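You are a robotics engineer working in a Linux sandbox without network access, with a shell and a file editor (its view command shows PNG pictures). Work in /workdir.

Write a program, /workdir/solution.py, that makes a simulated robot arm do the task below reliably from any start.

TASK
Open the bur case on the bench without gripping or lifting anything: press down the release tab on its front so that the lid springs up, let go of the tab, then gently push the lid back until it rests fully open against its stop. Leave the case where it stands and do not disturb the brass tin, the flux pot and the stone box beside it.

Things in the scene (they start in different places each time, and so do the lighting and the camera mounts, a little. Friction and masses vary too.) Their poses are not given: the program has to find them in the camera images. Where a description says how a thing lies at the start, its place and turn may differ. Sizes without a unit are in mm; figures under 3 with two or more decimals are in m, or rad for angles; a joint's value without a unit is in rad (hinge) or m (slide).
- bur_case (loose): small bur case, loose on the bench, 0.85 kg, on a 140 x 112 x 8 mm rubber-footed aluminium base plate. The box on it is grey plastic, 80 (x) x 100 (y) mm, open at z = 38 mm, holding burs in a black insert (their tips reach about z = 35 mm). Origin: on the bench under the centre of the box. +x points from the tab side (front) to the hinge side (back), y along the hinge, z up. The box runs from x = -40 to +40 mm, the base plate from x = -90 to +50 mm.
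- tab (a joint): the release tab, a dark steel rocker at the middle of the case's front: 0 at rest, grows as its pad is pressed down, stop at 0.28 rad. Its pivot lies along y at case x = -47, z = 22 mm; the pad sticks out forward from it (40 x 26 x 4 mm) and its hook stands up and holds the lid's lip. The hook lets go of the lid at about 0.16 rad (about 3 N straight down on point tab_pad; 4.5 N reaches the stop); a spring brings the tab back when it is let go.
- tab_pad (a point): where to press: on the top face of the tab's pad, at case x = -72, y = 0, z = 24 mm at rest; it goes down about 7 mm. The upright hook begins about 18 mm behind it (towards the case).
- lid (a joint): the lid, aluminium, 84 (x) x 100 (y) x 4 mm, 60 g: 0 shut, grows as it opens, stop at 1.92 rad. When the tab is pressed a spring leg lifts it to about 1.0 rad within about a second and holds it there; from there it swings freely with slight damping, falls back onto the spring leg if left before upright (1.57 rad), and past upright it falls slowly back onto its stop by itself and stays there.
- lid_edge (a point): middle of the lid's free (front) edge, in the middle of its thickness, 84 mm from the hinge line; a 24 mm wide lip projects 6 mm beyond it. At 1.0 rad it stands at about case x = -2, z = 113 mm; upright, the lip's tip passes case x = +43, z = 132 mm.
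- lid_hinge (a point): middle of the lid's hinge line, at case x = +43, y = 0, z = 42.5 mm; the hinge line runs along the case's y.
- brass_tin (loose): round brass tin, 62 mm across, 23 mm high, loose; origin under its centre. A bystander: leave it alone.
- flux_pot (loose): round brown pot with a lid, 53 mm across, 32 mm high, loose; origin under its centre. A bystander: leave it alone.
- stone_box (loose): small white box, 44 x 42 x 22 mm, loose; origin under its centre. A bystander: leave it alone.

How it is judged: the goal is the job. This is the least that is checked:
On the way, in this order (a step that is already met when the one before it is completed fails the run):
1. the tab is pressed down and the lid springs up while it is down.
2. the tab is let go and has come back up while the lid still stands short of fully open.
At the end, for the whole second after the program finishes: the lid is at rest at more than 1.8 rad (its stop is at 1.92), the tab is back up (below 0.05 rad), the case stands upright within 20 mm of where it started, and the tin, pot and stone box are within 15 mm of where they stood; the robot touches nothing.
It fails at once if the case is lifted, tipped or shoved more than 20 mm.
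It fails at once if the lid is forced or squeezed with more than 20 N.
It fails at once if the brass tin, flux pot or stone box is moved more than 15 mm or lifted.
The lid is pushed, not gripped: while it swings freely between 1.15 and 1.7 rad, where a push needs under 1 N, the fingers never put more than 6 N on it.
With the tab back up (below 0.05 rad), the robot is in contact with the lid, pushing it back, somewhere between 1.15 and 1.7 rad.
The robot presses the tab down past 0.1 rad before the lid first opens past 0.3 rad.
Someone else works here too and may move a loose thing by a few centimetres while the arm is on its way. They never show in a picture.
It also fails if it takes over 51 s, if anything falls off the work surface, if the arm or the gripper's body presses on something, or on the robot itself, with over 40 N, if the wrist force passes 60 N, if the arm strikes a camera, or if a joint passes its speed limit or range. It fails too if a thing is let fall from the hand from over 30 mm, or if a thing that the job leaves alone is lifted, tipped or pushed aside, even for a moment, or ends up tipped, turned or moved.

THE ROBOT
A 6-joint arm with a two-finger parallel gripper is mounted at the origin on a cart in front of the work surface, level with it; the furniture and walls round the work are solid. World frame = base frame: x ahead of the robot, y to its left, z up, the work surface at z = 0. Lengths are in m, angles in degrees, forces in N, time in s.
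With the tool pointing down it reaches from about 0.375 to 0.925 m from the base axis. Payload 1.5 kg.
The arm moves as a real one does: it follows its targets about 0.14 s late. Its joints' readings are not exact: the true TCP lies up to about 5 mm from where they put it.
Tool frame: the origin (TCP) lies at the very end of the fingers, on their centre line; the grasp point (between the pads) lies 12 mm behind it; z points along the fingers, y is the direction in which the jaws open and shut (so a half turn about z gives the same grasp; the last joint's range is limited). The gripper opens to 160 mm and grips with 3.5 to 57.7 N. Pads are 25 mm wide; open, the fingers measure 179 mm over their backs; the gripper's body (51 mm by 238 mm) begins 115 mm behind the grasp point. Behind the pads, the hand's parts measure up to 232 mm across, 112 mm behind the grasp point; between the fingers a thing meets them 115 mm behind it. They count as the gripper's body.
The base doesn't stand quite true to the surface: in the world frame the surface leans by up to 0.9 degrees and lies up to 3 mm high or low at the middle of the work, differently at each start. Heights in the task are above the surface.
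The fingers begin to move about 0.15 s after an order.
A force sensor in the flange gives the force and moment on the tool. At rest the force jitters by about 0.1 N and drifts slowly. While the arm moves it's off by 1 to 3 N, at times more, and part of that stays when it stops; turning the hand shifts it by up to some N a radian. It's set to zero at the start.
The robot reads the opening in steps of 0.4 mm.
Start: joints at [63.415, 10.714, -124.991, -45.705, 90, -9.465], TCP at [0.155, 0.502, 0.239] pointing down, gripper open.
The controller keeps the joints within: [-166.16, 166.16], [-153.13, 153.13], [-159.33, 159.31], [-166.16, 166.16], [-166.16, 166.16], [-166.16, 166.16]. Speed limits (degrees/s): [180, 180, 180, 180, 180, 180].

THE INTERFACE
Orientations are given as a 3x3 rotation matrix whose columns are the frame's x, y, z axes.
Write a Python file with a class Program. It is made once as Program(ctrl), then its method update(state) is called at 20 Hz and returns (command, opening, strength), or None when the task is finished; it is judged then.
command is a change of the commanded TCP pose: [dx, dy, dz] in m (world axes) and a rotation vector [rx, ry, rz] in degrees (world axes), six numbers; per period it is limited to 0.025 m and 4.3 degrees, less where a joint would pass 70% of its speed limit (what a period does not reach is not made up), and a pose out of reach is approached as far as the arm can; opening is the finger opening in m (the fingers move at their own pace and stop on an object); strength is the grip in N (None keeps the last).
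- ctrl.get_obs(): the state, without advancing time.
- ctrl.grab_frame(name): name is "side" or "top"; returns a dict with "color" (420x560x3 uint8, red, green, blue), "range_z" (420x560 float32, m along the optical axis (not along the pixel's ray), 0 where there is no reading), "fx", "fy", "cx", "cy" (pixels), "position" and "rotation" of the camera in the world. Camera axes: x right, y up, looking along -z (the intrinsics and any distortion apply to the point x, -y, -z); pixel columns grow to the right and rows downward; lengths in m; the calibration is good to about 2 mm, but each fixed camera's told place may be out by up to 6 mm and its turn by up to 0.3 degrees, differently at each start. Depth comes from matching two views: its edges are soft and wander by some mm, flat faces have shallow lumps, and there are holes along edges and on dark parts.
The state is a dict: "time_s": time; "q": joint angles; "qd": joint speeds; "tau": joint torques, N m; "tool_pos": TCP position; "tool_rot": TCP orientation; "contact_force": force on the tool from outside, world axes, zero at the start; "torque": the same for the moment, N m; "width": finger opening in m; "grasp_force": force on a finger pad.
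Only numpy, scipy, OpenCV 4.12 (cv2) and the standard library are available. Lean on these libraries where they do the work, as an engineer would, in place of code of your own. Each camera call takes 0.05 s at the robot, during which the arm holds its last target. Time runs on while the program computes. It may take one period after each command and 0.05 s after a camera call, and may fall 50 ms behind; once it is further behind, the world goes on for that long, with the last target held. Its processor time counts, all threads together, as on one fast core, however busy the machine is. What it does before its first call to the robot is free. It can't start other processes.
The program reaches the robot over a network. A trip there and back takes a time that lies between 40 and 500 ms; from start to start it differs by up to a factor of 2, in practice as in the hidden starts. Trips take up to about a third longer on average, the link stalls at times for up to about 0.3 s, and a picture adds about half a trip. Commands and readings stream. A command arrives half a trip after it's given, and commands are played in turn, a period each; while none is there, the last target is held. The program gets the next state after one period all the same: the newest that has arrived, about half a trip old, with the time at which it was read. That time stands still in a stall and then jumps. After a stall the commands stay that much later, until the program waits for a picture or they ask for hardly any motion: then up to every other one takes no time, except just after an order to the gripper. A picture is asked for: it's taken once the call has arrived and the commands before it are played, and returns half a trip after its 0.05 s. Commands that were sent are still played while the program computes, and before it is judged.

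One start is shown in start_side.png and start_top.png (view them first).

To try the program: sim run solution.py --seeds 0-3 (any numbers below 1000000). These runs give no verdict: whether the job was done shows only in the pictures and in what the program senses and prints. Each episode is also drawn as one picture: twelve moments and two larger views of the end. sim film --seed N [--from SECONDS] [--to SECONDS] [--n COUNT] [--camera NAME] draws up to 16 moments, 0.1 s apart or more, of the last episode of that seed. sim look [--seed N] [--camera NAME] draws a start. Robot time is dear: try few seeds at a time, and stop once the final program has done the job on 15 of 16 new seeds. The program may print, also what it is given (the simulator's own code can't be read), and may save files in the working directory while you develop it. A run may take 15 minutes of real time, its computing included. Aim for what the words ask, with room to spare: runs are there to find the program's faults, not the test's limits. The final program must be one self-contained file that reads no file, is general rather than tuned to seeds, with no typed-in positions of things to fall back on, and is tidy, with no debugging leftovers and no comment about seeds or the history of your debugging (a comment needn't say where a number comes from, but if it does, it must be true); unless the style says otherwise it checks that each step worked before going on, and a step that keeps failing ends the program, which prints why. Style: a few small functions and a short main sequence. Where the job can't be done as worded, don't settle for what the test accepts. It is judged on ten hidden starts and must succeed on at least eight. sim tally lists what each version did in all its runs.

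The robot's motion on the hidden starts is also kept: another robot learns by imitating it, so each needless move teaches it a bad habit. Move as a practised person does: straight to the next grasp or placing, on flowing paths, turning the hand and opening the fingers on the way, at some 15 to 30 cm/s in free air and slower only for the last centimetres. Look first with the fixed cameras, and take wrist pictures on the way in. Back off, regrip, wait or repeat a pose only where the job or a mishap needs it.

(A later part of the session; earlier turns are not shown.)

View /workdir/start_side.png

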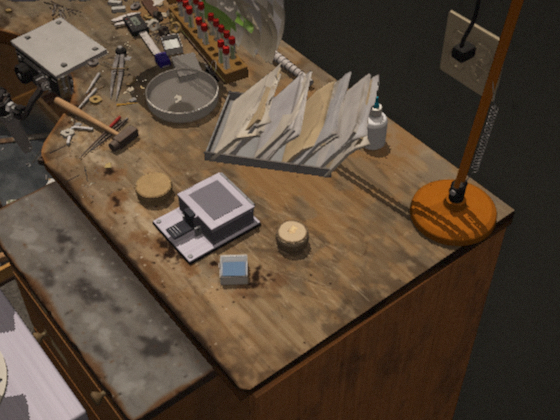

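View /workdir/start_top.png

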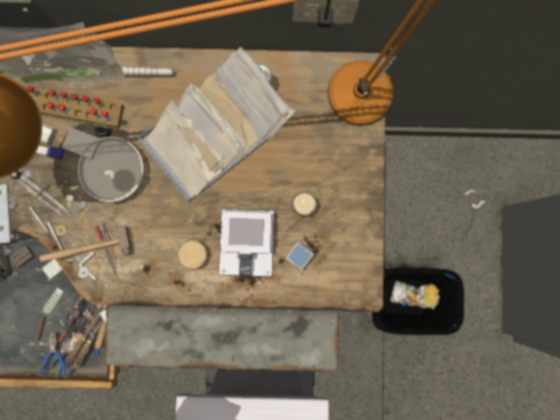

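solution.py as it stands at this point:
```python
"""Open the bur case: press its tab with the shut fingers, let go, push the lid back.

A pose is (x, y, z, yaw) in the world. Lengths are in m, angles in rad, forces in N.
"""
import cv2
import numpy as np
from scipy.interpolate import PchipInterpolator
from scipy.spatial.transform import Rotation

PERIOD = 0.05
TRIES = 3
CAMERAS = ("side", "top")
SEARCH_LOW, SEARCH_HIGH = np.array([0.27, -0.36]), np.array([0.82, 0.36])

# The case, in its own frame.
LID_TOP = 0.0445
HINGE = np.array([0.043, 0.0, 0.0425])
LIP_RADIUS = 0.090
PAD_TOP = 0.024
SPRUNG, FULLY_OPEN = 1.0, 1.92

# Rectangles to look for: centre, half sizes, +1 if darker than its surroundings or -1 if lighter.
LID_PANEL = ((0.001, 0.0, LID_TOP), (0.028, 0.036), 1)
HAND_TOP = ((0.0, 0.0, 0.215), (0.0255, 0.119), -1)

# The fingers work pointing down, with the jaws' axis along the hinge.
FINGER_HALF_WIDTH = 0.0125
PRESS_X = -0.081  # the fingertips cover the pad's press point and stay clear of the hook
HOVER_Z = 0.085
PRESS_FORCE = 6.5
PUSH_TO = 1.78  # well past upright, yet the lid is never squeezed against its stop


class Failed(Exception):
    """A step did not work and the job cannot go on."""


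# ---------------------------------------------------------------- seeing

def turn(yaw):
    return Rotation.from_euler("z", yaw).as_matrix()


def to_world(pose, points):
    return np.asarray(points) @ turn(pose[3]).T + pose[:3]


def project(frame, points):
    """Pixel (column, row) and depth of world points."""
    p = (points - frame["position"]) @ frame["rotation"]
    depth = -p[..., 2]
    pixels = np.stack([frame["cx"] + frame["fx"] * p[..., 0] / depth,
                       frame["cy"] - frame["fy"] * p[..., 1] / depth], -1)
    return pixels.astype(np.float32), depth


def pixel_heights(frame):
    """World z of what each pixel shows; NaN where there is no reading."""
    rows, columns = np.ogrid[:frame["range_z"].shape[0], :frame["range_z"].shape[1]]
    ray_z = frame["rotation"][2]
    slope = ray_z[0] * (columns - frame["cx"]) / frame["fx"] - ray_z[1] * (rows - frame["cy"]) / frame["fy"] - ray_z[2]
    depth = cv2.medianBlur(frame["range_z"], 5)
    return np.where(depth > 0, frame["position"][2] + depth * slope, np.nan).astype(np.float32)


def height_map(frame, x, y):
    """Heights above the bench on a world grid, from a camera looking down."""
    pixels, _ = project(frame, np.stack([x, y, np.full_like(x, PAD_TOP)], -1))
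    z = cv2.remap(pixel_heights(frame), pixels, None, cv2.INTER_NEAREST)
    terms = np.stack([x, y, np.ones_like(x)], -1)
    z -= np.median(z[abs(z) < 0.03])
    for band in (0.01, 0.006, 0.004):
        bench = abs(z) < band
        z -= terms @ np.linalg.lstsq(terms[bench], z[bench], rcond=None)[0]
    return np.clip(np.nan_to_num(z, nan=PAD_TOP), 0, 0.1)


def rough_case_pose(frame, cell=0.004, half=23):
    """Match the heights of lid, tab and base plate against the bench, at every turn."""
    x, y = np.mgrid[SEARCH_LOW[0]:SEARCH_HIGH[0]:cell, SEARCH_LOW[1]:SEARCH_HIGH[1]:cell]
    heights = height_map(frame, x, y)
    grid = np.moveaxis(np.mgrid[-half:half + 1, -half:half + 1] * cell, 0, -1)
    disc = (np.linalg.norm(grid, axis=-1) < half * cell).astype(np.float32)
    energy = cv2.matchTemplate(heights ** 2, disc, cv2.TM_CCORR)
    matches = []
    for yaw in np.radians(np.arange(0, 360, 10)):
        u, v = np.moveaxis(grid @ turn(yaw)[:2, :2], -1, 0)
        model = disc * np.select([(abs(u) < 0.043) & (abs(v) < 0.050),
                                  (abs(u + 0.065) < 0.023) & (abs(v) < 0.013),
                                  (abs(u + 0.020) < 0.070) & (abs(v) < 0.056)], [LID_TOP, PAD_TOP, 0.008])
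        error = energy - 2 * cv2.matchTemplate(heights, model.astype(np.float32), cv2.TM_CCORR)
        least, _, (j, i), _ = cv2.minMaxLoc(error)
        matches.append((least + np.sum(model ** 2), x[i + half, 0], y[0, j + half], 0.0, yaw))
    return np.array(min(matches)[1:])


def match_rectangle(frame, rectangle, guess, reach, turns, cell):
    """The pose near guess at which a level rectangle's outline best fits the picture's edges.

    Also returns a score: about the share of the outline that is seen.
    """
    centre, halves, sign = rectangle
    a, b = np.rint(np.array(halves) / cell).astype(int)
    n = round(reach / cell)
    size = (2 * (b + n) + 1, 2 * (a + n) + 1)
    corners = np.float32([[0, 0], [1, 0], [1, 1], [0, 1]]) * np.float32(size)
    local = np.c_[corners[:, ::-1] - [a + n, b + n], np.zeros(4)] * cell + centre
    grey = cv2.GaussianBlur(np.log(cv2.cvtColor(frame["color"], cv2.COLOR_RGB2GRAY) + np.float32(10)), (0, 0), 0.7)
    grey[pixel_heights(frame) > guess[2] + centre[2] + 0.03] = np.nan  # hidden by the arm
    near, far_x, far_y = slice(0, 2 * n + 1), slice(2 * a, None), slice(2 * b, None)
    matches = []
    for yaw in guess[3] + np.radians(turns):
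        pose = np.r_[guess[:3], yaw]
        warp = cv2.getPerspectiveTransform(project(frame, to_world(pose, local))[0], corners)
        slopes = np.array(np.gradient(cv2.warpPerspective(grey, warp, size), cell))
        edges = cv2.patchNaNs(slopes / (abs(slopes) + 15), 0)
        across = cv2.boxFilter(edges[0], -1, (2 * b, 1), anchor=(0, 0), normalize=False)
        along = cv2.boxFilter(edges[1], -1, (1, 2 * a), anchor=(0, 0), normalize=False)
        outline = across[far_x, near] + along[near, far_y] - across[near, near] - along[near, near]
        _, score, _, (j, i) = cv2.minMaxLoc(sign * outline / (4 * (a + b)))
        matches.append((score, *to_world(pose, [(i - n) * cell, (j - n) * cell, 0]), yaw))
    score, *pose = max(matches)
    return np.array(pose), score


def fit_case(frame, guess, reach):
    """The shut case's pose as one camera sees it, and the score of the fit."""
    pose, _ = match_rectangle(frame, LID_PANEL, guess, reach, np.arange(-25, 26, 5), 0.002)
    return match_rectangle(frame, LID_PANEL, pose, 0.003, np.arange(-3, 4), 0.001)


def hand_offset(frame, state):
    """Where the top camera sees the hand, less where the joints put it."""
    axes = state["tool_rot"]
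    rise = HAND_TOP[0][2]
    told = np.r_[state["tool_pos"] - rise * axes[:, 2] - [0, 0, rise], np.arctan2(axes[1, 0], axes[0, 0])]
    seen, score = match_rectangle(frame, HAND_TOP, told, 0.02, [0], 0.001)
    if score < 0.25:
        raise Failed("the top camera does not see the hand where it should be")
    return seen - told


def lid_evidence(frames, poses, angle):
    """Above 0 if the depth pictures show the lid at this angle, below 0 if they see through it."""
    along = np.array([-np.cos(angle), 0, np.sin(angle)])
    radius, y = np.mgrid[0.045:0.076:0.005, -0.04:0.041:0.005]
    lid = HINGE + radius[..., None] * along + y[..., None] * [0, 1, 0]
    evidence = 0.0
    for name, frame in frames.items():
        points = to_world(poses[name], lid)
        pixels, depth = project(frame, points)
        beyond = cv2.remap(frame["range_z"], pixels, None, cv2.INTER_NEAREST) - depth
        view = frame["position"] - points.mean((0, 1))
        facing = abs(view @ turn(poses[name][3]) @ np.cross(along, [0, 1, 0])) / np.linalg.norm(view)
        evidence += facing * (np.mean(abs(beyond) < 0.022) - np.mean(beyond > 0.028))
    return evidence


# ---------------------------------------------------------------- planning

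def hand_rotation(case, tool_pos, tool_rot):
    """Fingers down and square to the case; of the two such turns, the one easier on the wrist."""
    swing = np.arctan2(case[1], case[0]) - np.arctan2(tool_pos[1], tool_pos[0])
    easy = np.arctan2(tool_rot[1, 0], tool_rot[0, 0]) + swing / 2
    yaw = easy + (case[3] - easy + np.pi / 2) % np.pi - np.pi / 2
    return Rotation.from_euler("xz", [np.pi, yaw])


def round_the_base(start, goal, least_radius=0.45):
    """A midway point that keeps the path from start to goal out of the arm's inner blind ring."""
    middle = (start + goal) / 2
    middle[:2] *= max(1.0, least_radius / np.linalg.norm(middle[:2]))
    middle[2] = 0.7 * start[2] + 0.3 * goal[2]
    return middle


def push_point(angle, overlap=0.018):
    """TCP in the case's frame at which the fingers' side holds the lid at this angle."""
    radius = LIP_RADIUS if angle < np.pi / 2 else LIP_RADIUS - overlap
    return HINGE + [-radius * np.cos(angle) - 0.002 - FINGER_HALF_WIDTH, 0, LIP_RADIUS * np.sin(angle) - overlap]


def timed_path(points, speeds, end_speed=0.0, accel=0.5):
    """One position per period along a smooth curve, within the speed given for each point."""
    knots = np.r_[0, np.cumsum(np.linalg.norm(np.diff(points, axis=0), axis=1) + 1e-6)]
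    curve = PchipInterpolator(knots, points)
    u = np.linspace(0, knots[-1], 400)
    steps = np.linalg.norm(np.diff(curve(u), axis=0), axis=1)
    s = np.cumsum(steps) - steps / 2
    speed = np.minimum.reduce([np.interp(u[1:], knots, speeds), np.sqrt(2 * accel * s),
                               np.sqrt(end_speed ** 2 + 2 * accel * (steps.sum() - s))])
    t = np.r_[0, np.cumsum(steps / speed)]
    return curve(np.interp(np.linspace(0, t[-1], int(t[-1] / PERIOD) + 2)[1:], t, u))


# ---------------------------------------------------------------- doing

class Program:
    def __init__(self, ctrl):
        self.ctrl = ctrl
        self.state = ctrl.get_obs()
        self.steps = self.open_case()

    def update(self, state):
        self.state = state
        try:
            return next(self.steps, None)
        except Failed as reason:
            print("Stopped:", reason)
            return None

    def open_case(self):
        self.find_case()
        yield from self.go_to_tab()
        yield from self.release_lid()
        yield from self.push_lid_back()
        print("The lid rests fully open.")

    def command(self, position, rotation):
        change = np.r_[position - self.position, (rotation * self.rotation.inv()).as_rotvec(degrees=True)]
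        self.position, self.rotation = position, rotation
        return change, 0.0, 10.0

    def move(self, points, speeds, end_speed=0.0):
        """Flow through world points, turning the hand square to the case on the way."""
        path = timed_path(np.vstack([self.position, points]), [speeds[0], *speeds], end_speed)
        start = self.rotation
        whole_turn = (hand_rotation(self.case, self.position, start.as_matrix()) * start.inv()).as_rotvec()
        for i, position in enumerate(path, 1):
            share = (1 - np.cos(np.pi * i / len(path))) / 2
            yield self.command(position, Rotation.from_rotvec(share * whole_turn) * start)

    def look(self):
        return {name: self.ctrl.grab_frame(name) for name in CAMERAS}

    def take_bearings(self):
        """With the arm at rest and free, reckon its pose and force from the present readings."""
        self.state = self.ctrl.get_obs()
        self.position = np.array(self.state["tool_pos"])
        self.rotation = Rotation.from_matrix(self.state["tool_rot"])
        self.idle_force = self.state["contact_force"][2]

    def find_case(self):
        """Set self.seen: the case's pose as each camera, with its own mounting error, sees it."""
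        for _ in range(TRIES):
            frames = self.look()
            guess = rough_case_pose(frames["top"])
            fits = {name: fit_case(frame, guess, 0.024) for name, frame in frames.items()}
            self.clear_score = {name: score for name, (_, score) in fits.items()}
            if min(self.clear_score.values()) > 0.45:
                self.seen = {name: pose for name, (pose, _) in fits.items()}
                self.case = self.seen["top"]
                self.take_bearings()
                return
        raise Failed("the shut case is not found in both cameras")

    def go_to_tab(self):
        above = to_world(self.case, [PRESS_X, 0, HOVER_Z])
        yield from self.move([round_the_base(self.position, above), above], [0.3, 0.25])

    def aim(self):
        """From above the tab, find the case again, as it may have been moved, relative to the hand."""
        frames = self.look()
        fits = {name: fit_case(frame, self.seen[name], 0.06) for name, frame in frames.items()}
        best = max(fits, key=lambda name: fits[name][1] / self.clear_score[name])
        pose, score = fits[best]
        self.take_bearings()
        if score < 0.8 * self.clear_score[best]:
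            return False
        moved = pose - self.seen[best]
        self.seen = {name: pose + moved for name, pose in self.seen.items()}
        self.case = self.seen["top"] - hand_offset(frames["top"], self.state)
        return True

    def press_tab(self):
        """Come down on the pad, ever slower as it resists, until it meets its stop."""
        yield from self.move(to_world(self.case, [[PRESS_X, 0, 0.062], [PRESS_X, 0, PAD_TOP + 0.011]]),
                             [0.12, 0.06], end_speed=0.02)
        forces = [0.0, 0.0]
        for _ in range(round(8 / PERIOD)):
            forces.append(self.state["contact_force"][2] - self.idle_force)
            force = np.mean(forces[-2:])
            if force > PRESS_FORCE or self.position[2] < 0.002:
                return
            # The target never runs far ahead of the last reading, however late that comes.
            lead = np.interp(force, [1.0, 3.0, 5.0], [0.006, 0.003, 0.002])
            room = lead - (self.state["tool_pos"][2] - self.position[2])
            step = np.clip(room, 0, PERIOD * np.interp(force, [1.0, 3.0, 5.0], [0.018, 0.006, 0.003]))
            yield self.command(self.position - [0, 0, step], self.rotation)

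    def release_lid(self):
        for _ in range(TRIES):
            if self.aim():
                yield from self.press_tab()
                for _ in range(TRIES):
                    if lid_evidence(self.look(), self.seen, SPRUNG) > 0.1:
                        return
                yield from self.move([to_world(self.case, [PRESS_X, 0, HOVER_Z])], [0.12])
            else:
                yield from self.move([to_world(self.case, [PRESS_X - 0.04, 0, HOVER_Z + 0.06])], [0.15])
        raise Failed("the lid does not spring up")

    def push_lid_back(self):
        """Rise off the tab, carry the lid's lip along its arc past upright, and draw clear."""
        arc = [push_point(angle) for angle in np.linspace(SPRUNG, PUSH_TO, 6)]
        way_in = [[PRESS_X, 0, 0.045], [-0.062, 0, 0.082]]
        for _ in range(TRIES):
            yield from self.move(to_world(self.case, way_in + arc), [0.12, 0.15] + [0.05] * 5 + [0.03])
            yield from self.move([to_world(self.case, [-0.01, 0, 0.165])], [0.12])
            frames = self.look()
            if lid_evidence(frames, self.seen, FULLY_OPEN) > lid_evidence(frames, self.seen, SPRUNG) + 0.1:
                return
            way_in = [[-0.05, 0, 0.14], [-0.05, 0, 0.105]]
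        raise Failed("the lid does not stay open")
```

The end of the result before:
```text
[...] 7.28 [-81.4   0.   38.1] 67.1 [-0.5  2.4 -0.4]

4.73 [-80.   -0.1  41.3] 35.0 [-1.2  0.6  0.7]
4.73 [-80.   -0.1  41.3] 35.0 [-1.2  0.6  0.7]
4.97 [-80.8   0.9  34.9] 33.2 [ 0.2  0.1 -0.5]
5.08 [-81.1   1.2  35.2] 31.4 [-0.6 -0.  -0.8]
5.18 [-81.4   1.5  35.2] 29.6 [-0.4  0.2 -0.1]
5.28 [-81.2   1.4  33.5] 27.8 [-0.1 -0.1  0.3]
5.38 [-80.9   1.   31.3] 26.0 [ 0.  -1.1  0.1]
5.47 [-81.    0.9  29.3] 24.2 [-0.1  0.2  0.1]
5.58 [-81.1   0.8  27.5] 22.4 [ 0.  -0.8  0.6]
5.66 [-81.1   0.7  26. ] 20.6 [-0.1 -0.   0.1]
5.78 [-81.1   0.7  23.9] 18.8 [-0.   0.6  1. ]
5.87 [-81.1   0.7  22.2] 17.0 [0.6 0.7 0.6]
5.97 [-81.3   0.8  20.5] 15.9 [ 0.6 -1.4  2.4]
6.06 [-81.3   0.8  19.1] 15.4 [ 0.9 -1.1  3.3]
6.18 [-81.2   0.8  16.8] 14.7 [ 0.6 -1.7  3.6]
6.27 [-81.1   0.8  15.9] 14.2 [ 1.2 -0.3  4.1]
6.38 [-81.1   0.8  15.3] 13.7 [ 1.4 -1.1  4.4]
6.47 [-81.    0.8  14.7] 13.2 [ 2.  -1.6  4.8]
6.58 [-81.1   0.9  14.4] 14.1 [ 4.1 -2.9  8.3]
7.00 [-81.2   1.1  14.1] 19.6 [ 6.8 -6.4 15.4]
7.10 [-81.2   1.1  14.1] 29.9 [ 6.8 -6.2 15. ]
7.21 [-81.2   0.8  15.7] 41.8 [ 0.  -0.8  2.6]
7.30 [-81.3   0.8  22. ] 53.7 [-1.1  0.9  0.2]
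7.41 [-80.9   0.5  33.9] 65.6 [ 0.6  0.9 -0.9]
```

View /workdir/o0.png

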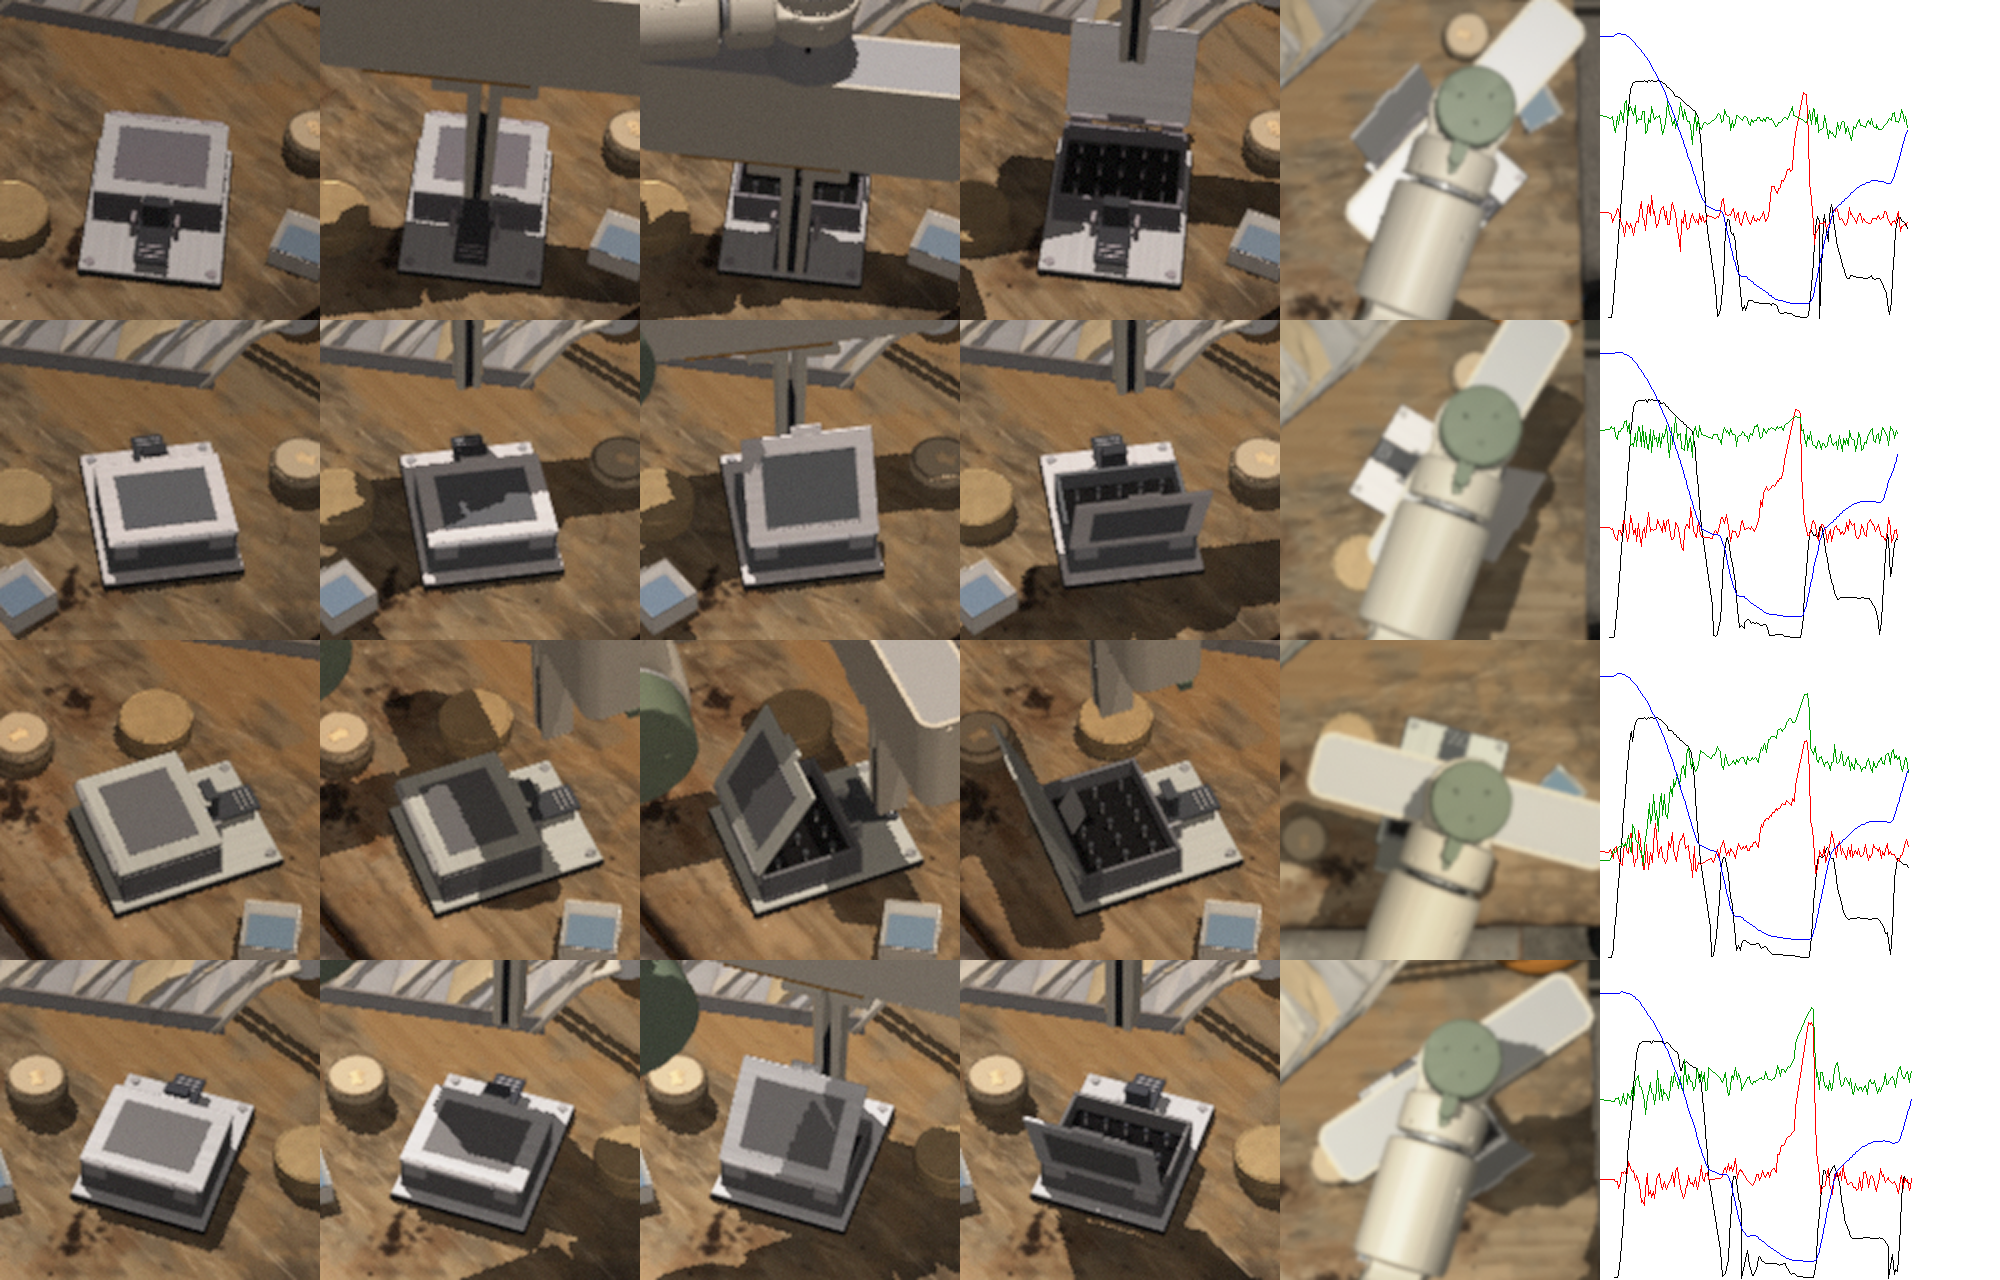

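```bash
cd /workdir; sed -i 's/\[0.12, 0.06\], end_speed=0.02/[0.12, 0.025], end_speed=0.02/' solution.py
cat >> wrap.txt <<'E'
    def open_case(s):
        yield from super().open_case()
        a=s.fr[-1][0]
        for _ in range(20): yield s.command(s.position,s.rotation)
        b={n:s.ctrl.grab_frame(n) for n in CAMERAS}
        for n in CAMERAS:
            c=project(a[n],to_world(s.seen[n],[.06,0,.09]))[0].astype(int); sl=np.s_[c[1]-40:c[1]+40,c[0]-40:c[0]+40]
            d=cv2.blur(a[n]['color'][sl].mean(2)-b[n]['color'][sl].mean(2),(3,3)); print('  still',n,'%.1f'%abs(d).max(),(abs(d)>12).sum())
E
cat solution.py wrap.txt > dev.py; sim run dev.py --seeds 10-17; python3 t5.py 8
```

```text
seed 10: ran (13.01 s, 0.05 s of it while the program computed)
  peaks (forces smoothed over 0.04 s; joint_speed as a share of its limit): {'wrist_N': 16.91, 'joint_speed': 0.21}
  printed:
    look 0.23 [0.1537 0.5003 0.2373] fz 0.1 q6 -9 q3 -125
      fit_case  (array([ 0.5298, -0.0533,  0.    ,  3.9794]), 0.860587477684021)
      fit_case  (array([ 0.5305, -0.0619,  0.    ,  3.9794]), 0.7608150243759155)
    look 3.53 [0.5854 0.0003 0.0868] fz -0.2 q6 -57 q3 -122
      fit_case  (array([ 0.5298, -0.0533,  0.    ,  3.9794]), 0.8599514961242676)
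      fit_case  (array([ 0.5312, -0.0611,  0.    ,  3.9619]), 0.7131815552711487)
      hand_offset  [0.0027 0.0016 0.     0.    ]
    look 6.53 [ 0.5824 -0.004   0.0164] fz 15.0 q6 -57 q3 -122
      lid_evidence 1.0 1.520785392595646
    look 10.29 [ 0.5339 -0.0567  0.164 ] fz 0.1 q6 -63 q3 -128
      lid_evidence 1.92 0.571989278807699
      lid_evidence 1.0 -0.9518765870917177
    The lid rests fully open.
      still side 57.9 288
      still top 26.7 115
seed 11: ran (13.3 s, 0.09 s of it while the program computed)
  peaks (forces smoothed over 0.04 s; joint_speed as a share of its limit): {'wrist_N': 13.4, 'joint_speed': 0.21}
  printed:
    look 0.21 [0.1519 0.4965 0.2337] fz 0.2 q6 -9 q3 -125
      fit_case  (array([ 0.4688, -0.104 ,  0.    ,  3.3161]), 0.8827336430549622)
      fit_case  (array([ 0.4584, -0.1089,  0.    ,  3.2987]), 0.8333383798599243)
    look 3.72 [ 0.5408 -0.0902  0.0901] fz -0.5 q6 -28 q3 -129
      fit_case  (array([ 0.4698, -0.1038,  0.    ,  3.3161]), 0.8779693245887756)
      fit_case  (array([ 0.4637, -0.1335,  0.    ,  3.4907]), 0.3877263069152832)
      hand_offset  [-0.004  -0.0006  0.      0.    ]
    look 6.97 [ 0.5437 -0.0963  0.0131] fz 12.2 q6 -28 q3 -128
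      lid_evidence 1.0 1.025056502917202
    look 10.72 [ 0.4725 -0.1074  0.164 ] fz -0.5 q6 -32 q3 -137
      lid_evidence 1.92 0.11694328057564457
      lid_evidence 1.0 -0.7925068323783435
    The lid rests fully open.
      still side 35.6 10
      still top 48.6 452
seed 12: ran (13.37 s, 0.08 s of it while the program computed)
  peaks (forces smoothed over 0.04 s; joint_speed as a share of its limit): {'wrist_N': 13.63, 'joint_speed': 0.21}
  printed:
    look 0.28 [0.152  0.4965 0.2337] fz -0.2 q6 -9 q3 -125
      fit_case  (array([ 0.5688, -0.101 ,  0.    ,  1.0472]), 0.9095463156700134)
      fit_case  (array([ 0.5728, -0.1021,  0.    ,  1.0297]), 0.777629017829895)
    look 4.13 [ 0.5336 -0.1654  0.09  ] fz 0.1 q6 -86 q3 -127
      fit_case  (array([ 0.5688, -0.101 ,  0.    ,  1.0472]), 0.691475510597229)
      fit_case  (array([ 0.5728, -0.1021,  0.    ,  1.0297]), 0.8010090589523315)
      hand_offset  [0.0019 0.0012 0.     0.    ]
    look 6.94 [ 0.5297 -0.1737  0.0183] fz 13.4 q6 -86 q3 -127
      lid_evidence 1.0 0.5051568089640092
    look 10.71 [ 0.5657 -0.1126  0.1644] fz 0.6 q6 -79 q3 -121
      lid_evidence 1.92 0.9014840221492179
      lid_evidence 1.0 -0.17625512174516209
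    The lid rests fully open.
      still side 55.0 482
      still top 16.1 13
seed 13: ran (12.6 s, 0.05 s of it while the program computed)
  peaks (forces smoothed over 0.04 s; joint_speed as a share of its limit): {'wrist_N': 11.48, 'joint_speed': 0.2}
  printed:
    look 0.21 [0.1516 0.496  0.231 ] fz -0.0 q6 -9 q3 -125
      fit_case  (array([ 0.5076, -0.0019,  0.    ,  3.927 ]), 0.8910916447639465)
      fit_case  (array([ 0.514 , -0.0012,  0.    ,  3.927 ]), 0.7827625870704651)
    look 3.29 [0.5735 0.0624 0.0928] fz 0.0 q6 -48 q3 -124
      fit_case  (array([ 0.5076, -0.0019,  0.    ,  3.927 ]), 0.8888107538223267)
      fit_case  (array([ 0.514 , -0.0012,  0.    ,  3.927 ]), 0.7973517179489136)
      hand_offset  [0.0064 0.0035 0.     0.    ]
    look 6.19 [0.5658 0.0518 0.0159] fz 11.0 q6 -48 q3 -125
      lid_evidence 1.0 1.545419849356544
    look 9.99 [0.5148 0.0016 0.1645] fz 0.4 q6 -54 q3 -132
      lid_evidence 1.92 0.6443744252106514
      lid_evidence 1.0 -1.0239783701385408
    The lid rests fully open.
      still side 78.4 287
      still top 26.7 229
seed 14: ran (13.07 s)
  peaks (forces smoothed over 0.04 s; joint_speed as a share of its limit): {'wrist_N': 12.22, 'joint_speed': 0.21}
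  printed:
    look 0.26 [0.1539 0.5003 0.2373] fz 0.1 q6 -9 q3 -125
      fit_case  (array([ 0.5534, -0.136 ,  0.    ,  4.0143]), 0.8740168213844299)
      fit_case  (array([ 0.5534, -0.1281,  0.    ,  4.0143]), 0.7789272665977478)
    look 3.72 [ 0.6058 -0.064   0.0865] fz -1.2 q6 -64 q3 -118
      fit_case  (array([ 0.5534, -0.136 ,  0.    ,  4.0143]), 0.8717880249023438)
      fit_case  (array([ 0.5542, -0.1288,  0.    ,  4.0143]), 0.7385354042053223)
      hand_offset  [0.0016 0.0065 0.     0.    ]
    look 6.56 [ 0.6045 -0.0736  0.0161] fz 12.3 q6 -65 q3 -117
      lid_evidence 1.0 1.4283865920683185
    look 10.38 [ 0.558  -0.1276  0.1642] fz 0.1 q6 -72 q3 -122
      lid_evidence 1.92 0.45702636288077825
      lid_evidence 1.0 -0.921418996479592
    The lid rests fully open.
      still side 84.3 301
      still top 26.6 43
seed 15: ran (13.07 s, 0.11 s of it while the program computed)
  peaks (forces smoothed over 0.04 s; joint_speed as a share of its limit): {'wrist_N': 10.75, 'joint_speed': 0.25}
  printed:
    look 0.23 [0.1519 0.4965 0.2338] fz -0.4 q6 -9 q3 -125
      fit_case  (array([ 0.4871, -0.0681,  0.    ,  5.7945]), 0.8877986669540405)
      fit_case  (array([ 0.4914, -0.0625,  0.    ,  5.7945]), 0.6230641603469849)
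    look 3.26 [ 0.4232 -0.019   0.0903] fz -0.1 q6 14 q3 -151
      fit_case  (array([ 0.4871, -0.0681,  0.    ,  5.7945]), 0.8865447044372559)
      fit_case  (array([ 0.4914, -0.0625,  0.    ,  5.7945]), 0.6276887655258179)
      hand_offset  [0.0019 0.0035 0.     0.    ]
    look 6.53 [ 0.4178 -0.0283  0.0137] fz 11.4 q6 12 q3 -151
      lid_evidence 1.0 0.6823523686672675
    look 10.49 [ 0.4805 -0.062   0.1649] fz 1.0 q6 10 q3 -137
      lid_evidence 1.92 0.5126979923399294
      lid_evidence 1.0 -0.30985235548542855
    The lid rests fully open.
      still side 33.9 80
      still top 26.9 120
seed 16: ran (12.58 s, 0.1 s of it while the program computed)
  peaks (forces smoothed over 0.04 s; joint_speed as a share of its limit): {'wrist_N': 11.47, 'joint_speed': 0.21}
  printed:
    look 0.21 [0.1516 0.496  0.231 ] fz -0.2 q6 -9 q3 -125
      fit_case  (array([ 0.4927, -0.0459,  0.    ,  0.6807]), 0.8678475022315979)
      fit_case  (array([ 0.4859, -0.0502,  0.    ,  0.6807]), 0.7430411577224731)
    look 3.54 [ 0.4261 -0.095   0.093 ] fz -0.3 q6 -64 q3 -149
      fit_case  (array([ 0.5051, -0.0628,  0.    ,  0.6632]), 0.50135338306427)
      fit_case  (array([ 0.4853, -0.0494,  0.    ,  0.6807]), 0.7473859786987305)
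      hand_offset  [-0.0019 -0.0041  0.      0.    ]
    look 6.20 [ 0.4245 -0.0967  0.0196] fz 11.6 q6 -63 q3 -148
      lid_evidence 1.0 0.5035822759670504
    look 10.00 [ 0.4797 -0.0519  0.1651] fz -0.2 q6 -55 q3 -137
      lid_evidence 1.92 0.9050027326060028
      lid_evidence 1.0 -0.13755162843242505
    The lid rests fully open.
      still side 36.8 416
      still top 30.9 165
seed 17: ran (12.29 s, 0.07 s of it while the program computed)
  peaks (forces smoothed over 0.04 s; joint_speed as a share of its limit): {'wrist_N': 12.51, 'joint_speed': 0.25}
  printed:
    look 0.23 [0.1538 0.5003 0.2373] fz 0.1 q6 -9 q3 -125
      fit_case  (array([ 0.4874, -0.0312,  0.    ,  5.8119]), 0.8926456570625305)
      fit_case  (array([ 0.4863, -0.0241,  0.    ,  5.8119]), 0.7985668778419495)
    look 3.16 [0.4158 0.0143 0.0868] fz -0.1 q6 17 q3 -152
      fit_case  (array([ 0.4874, -0.0312,  0.    ,  5.8119]), 0.8926451802253723)
      fit_case  (array([ 0.4863, -0.0241,  0.    ,  5.8119]), 0.7979488968849182)
      hand_offset  [-0.0035  0.0041  0.      0.    ]
    look 5.82 [0.4173 0.0084 0.0178] fz 12.7 q6 16 q3 -151
      lid_evidence 1.0 0.5551642445397945
    look 9.68 [ 0.4802 -0.0241  0.1646] fz -0.6 q6 14 q3 -138
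      lid_evidence 1.92 0.744173526107718
      lid_evidence 1.0 -0.30024380681893403
    The lid rests fully open.
      still side 21.7 21
      still top 13.7 9
seed 10 drawn, picture: /workdir/pics/film_19_10.png
seed 11 drawn, picture: /workdir/pics/film_19_11.png
seed 12 drawn, picture: /workdir/pics/film_19_12.png
seed 13 drawn, picture: /workdir/pics/film_19_13.png
seed 14 drawn, picture: /workdir/pics/film_19_14.png
seed 15 drawn, picture: /workdir/pics/film_19_15.png
seed 16 drawn, picture: /workdir/pics/film_19_16.png
seed 17 drawn, picture: /workdir/pics/film_19_17.png
8 run
```

View /workdir/o0.png

View /workdir/o1.png

```bash
cd /workdir; sim film --seed 14 --from 9.0 --to 11.2 --n 4 --camera side;  sim film --seed 14 --from 9.0 --to 10.5 --n 16 --camera side
```

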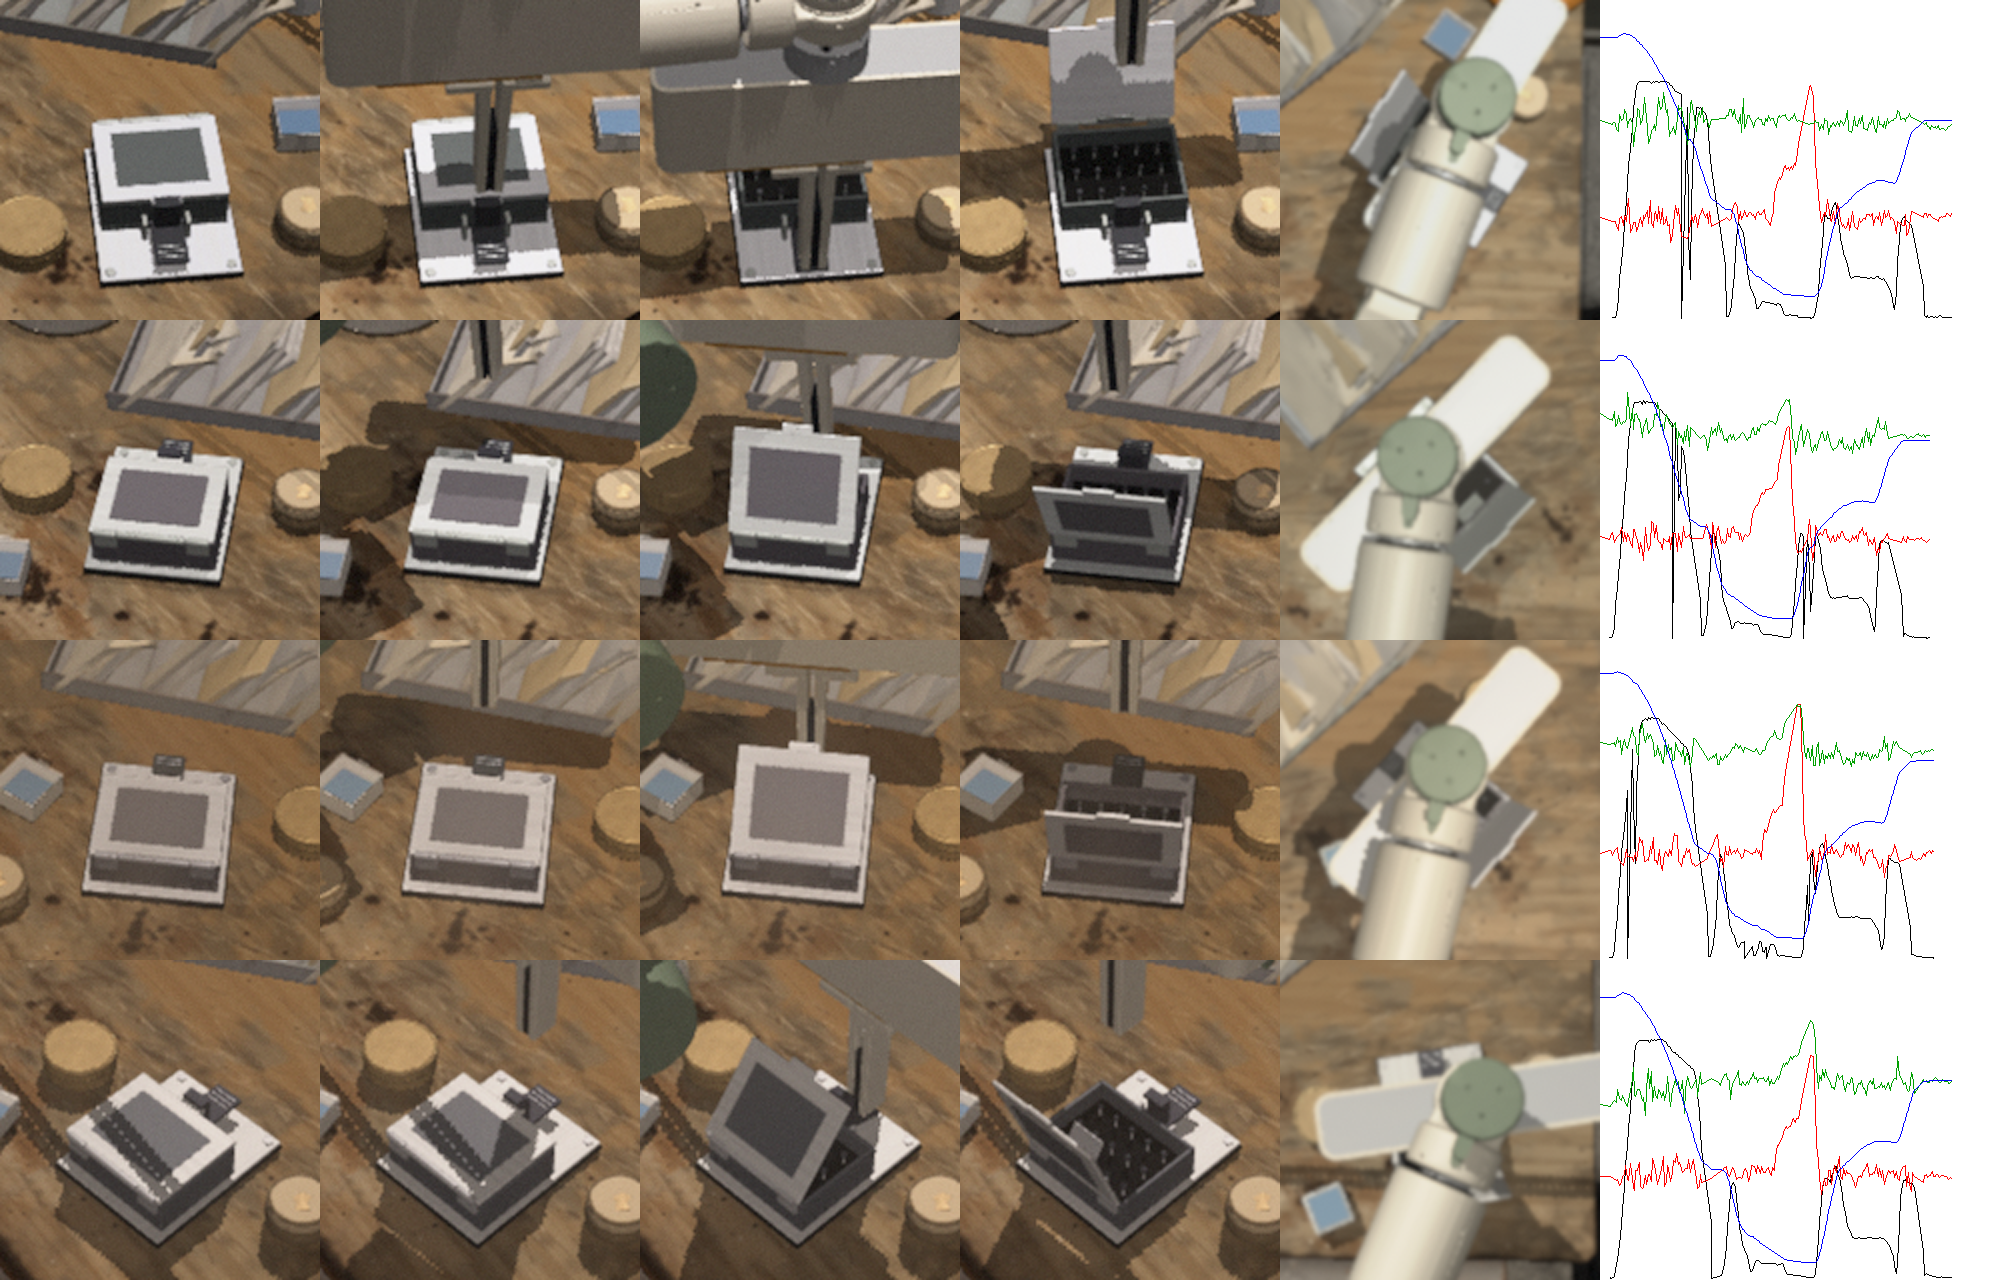

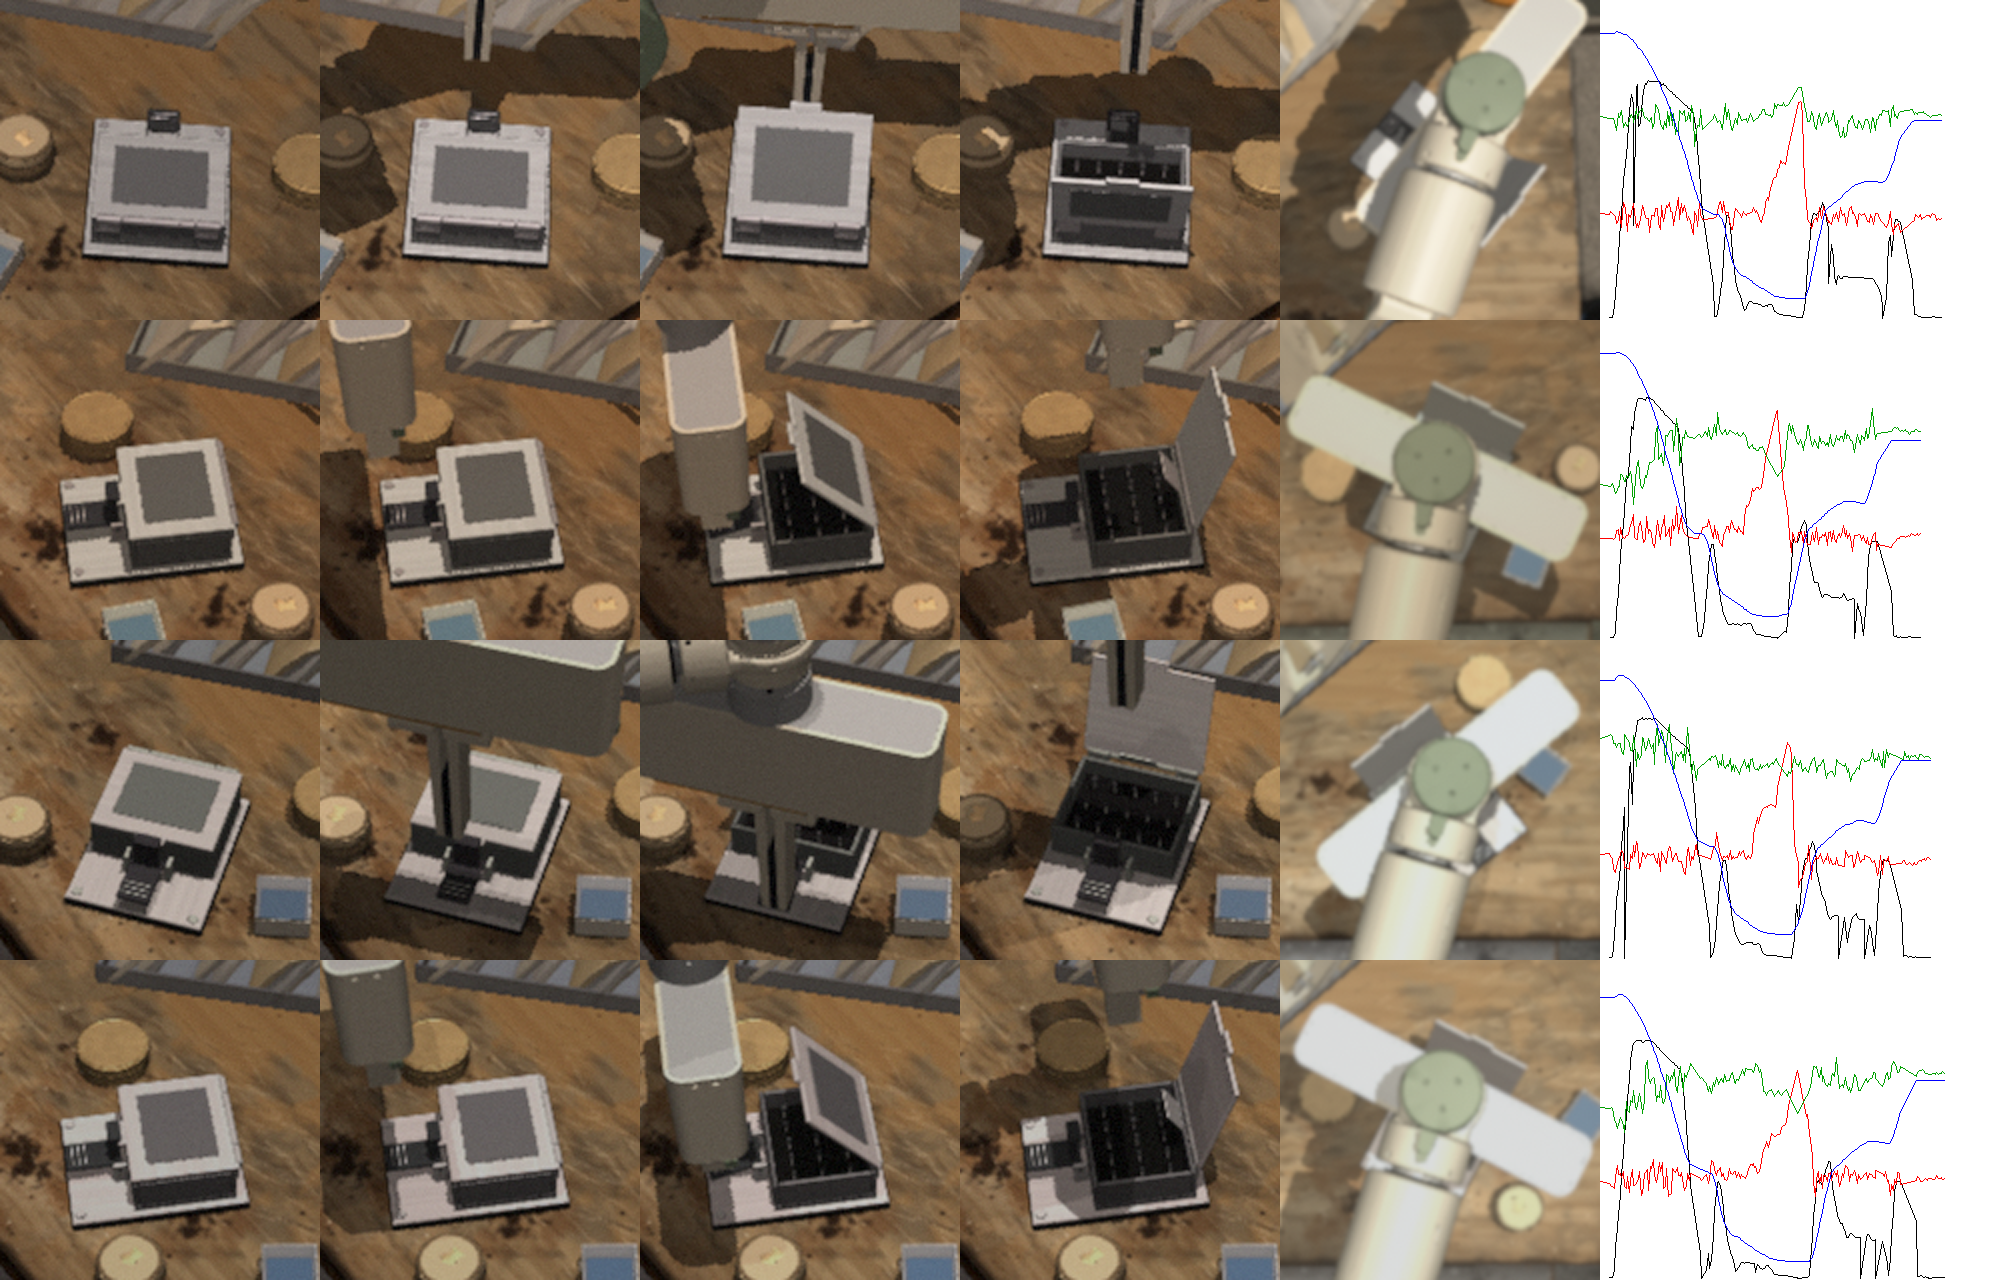

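```text
picture: /workdir/pics/part_2_14.png
picture: /workdir/pics/part_3_14.png
```

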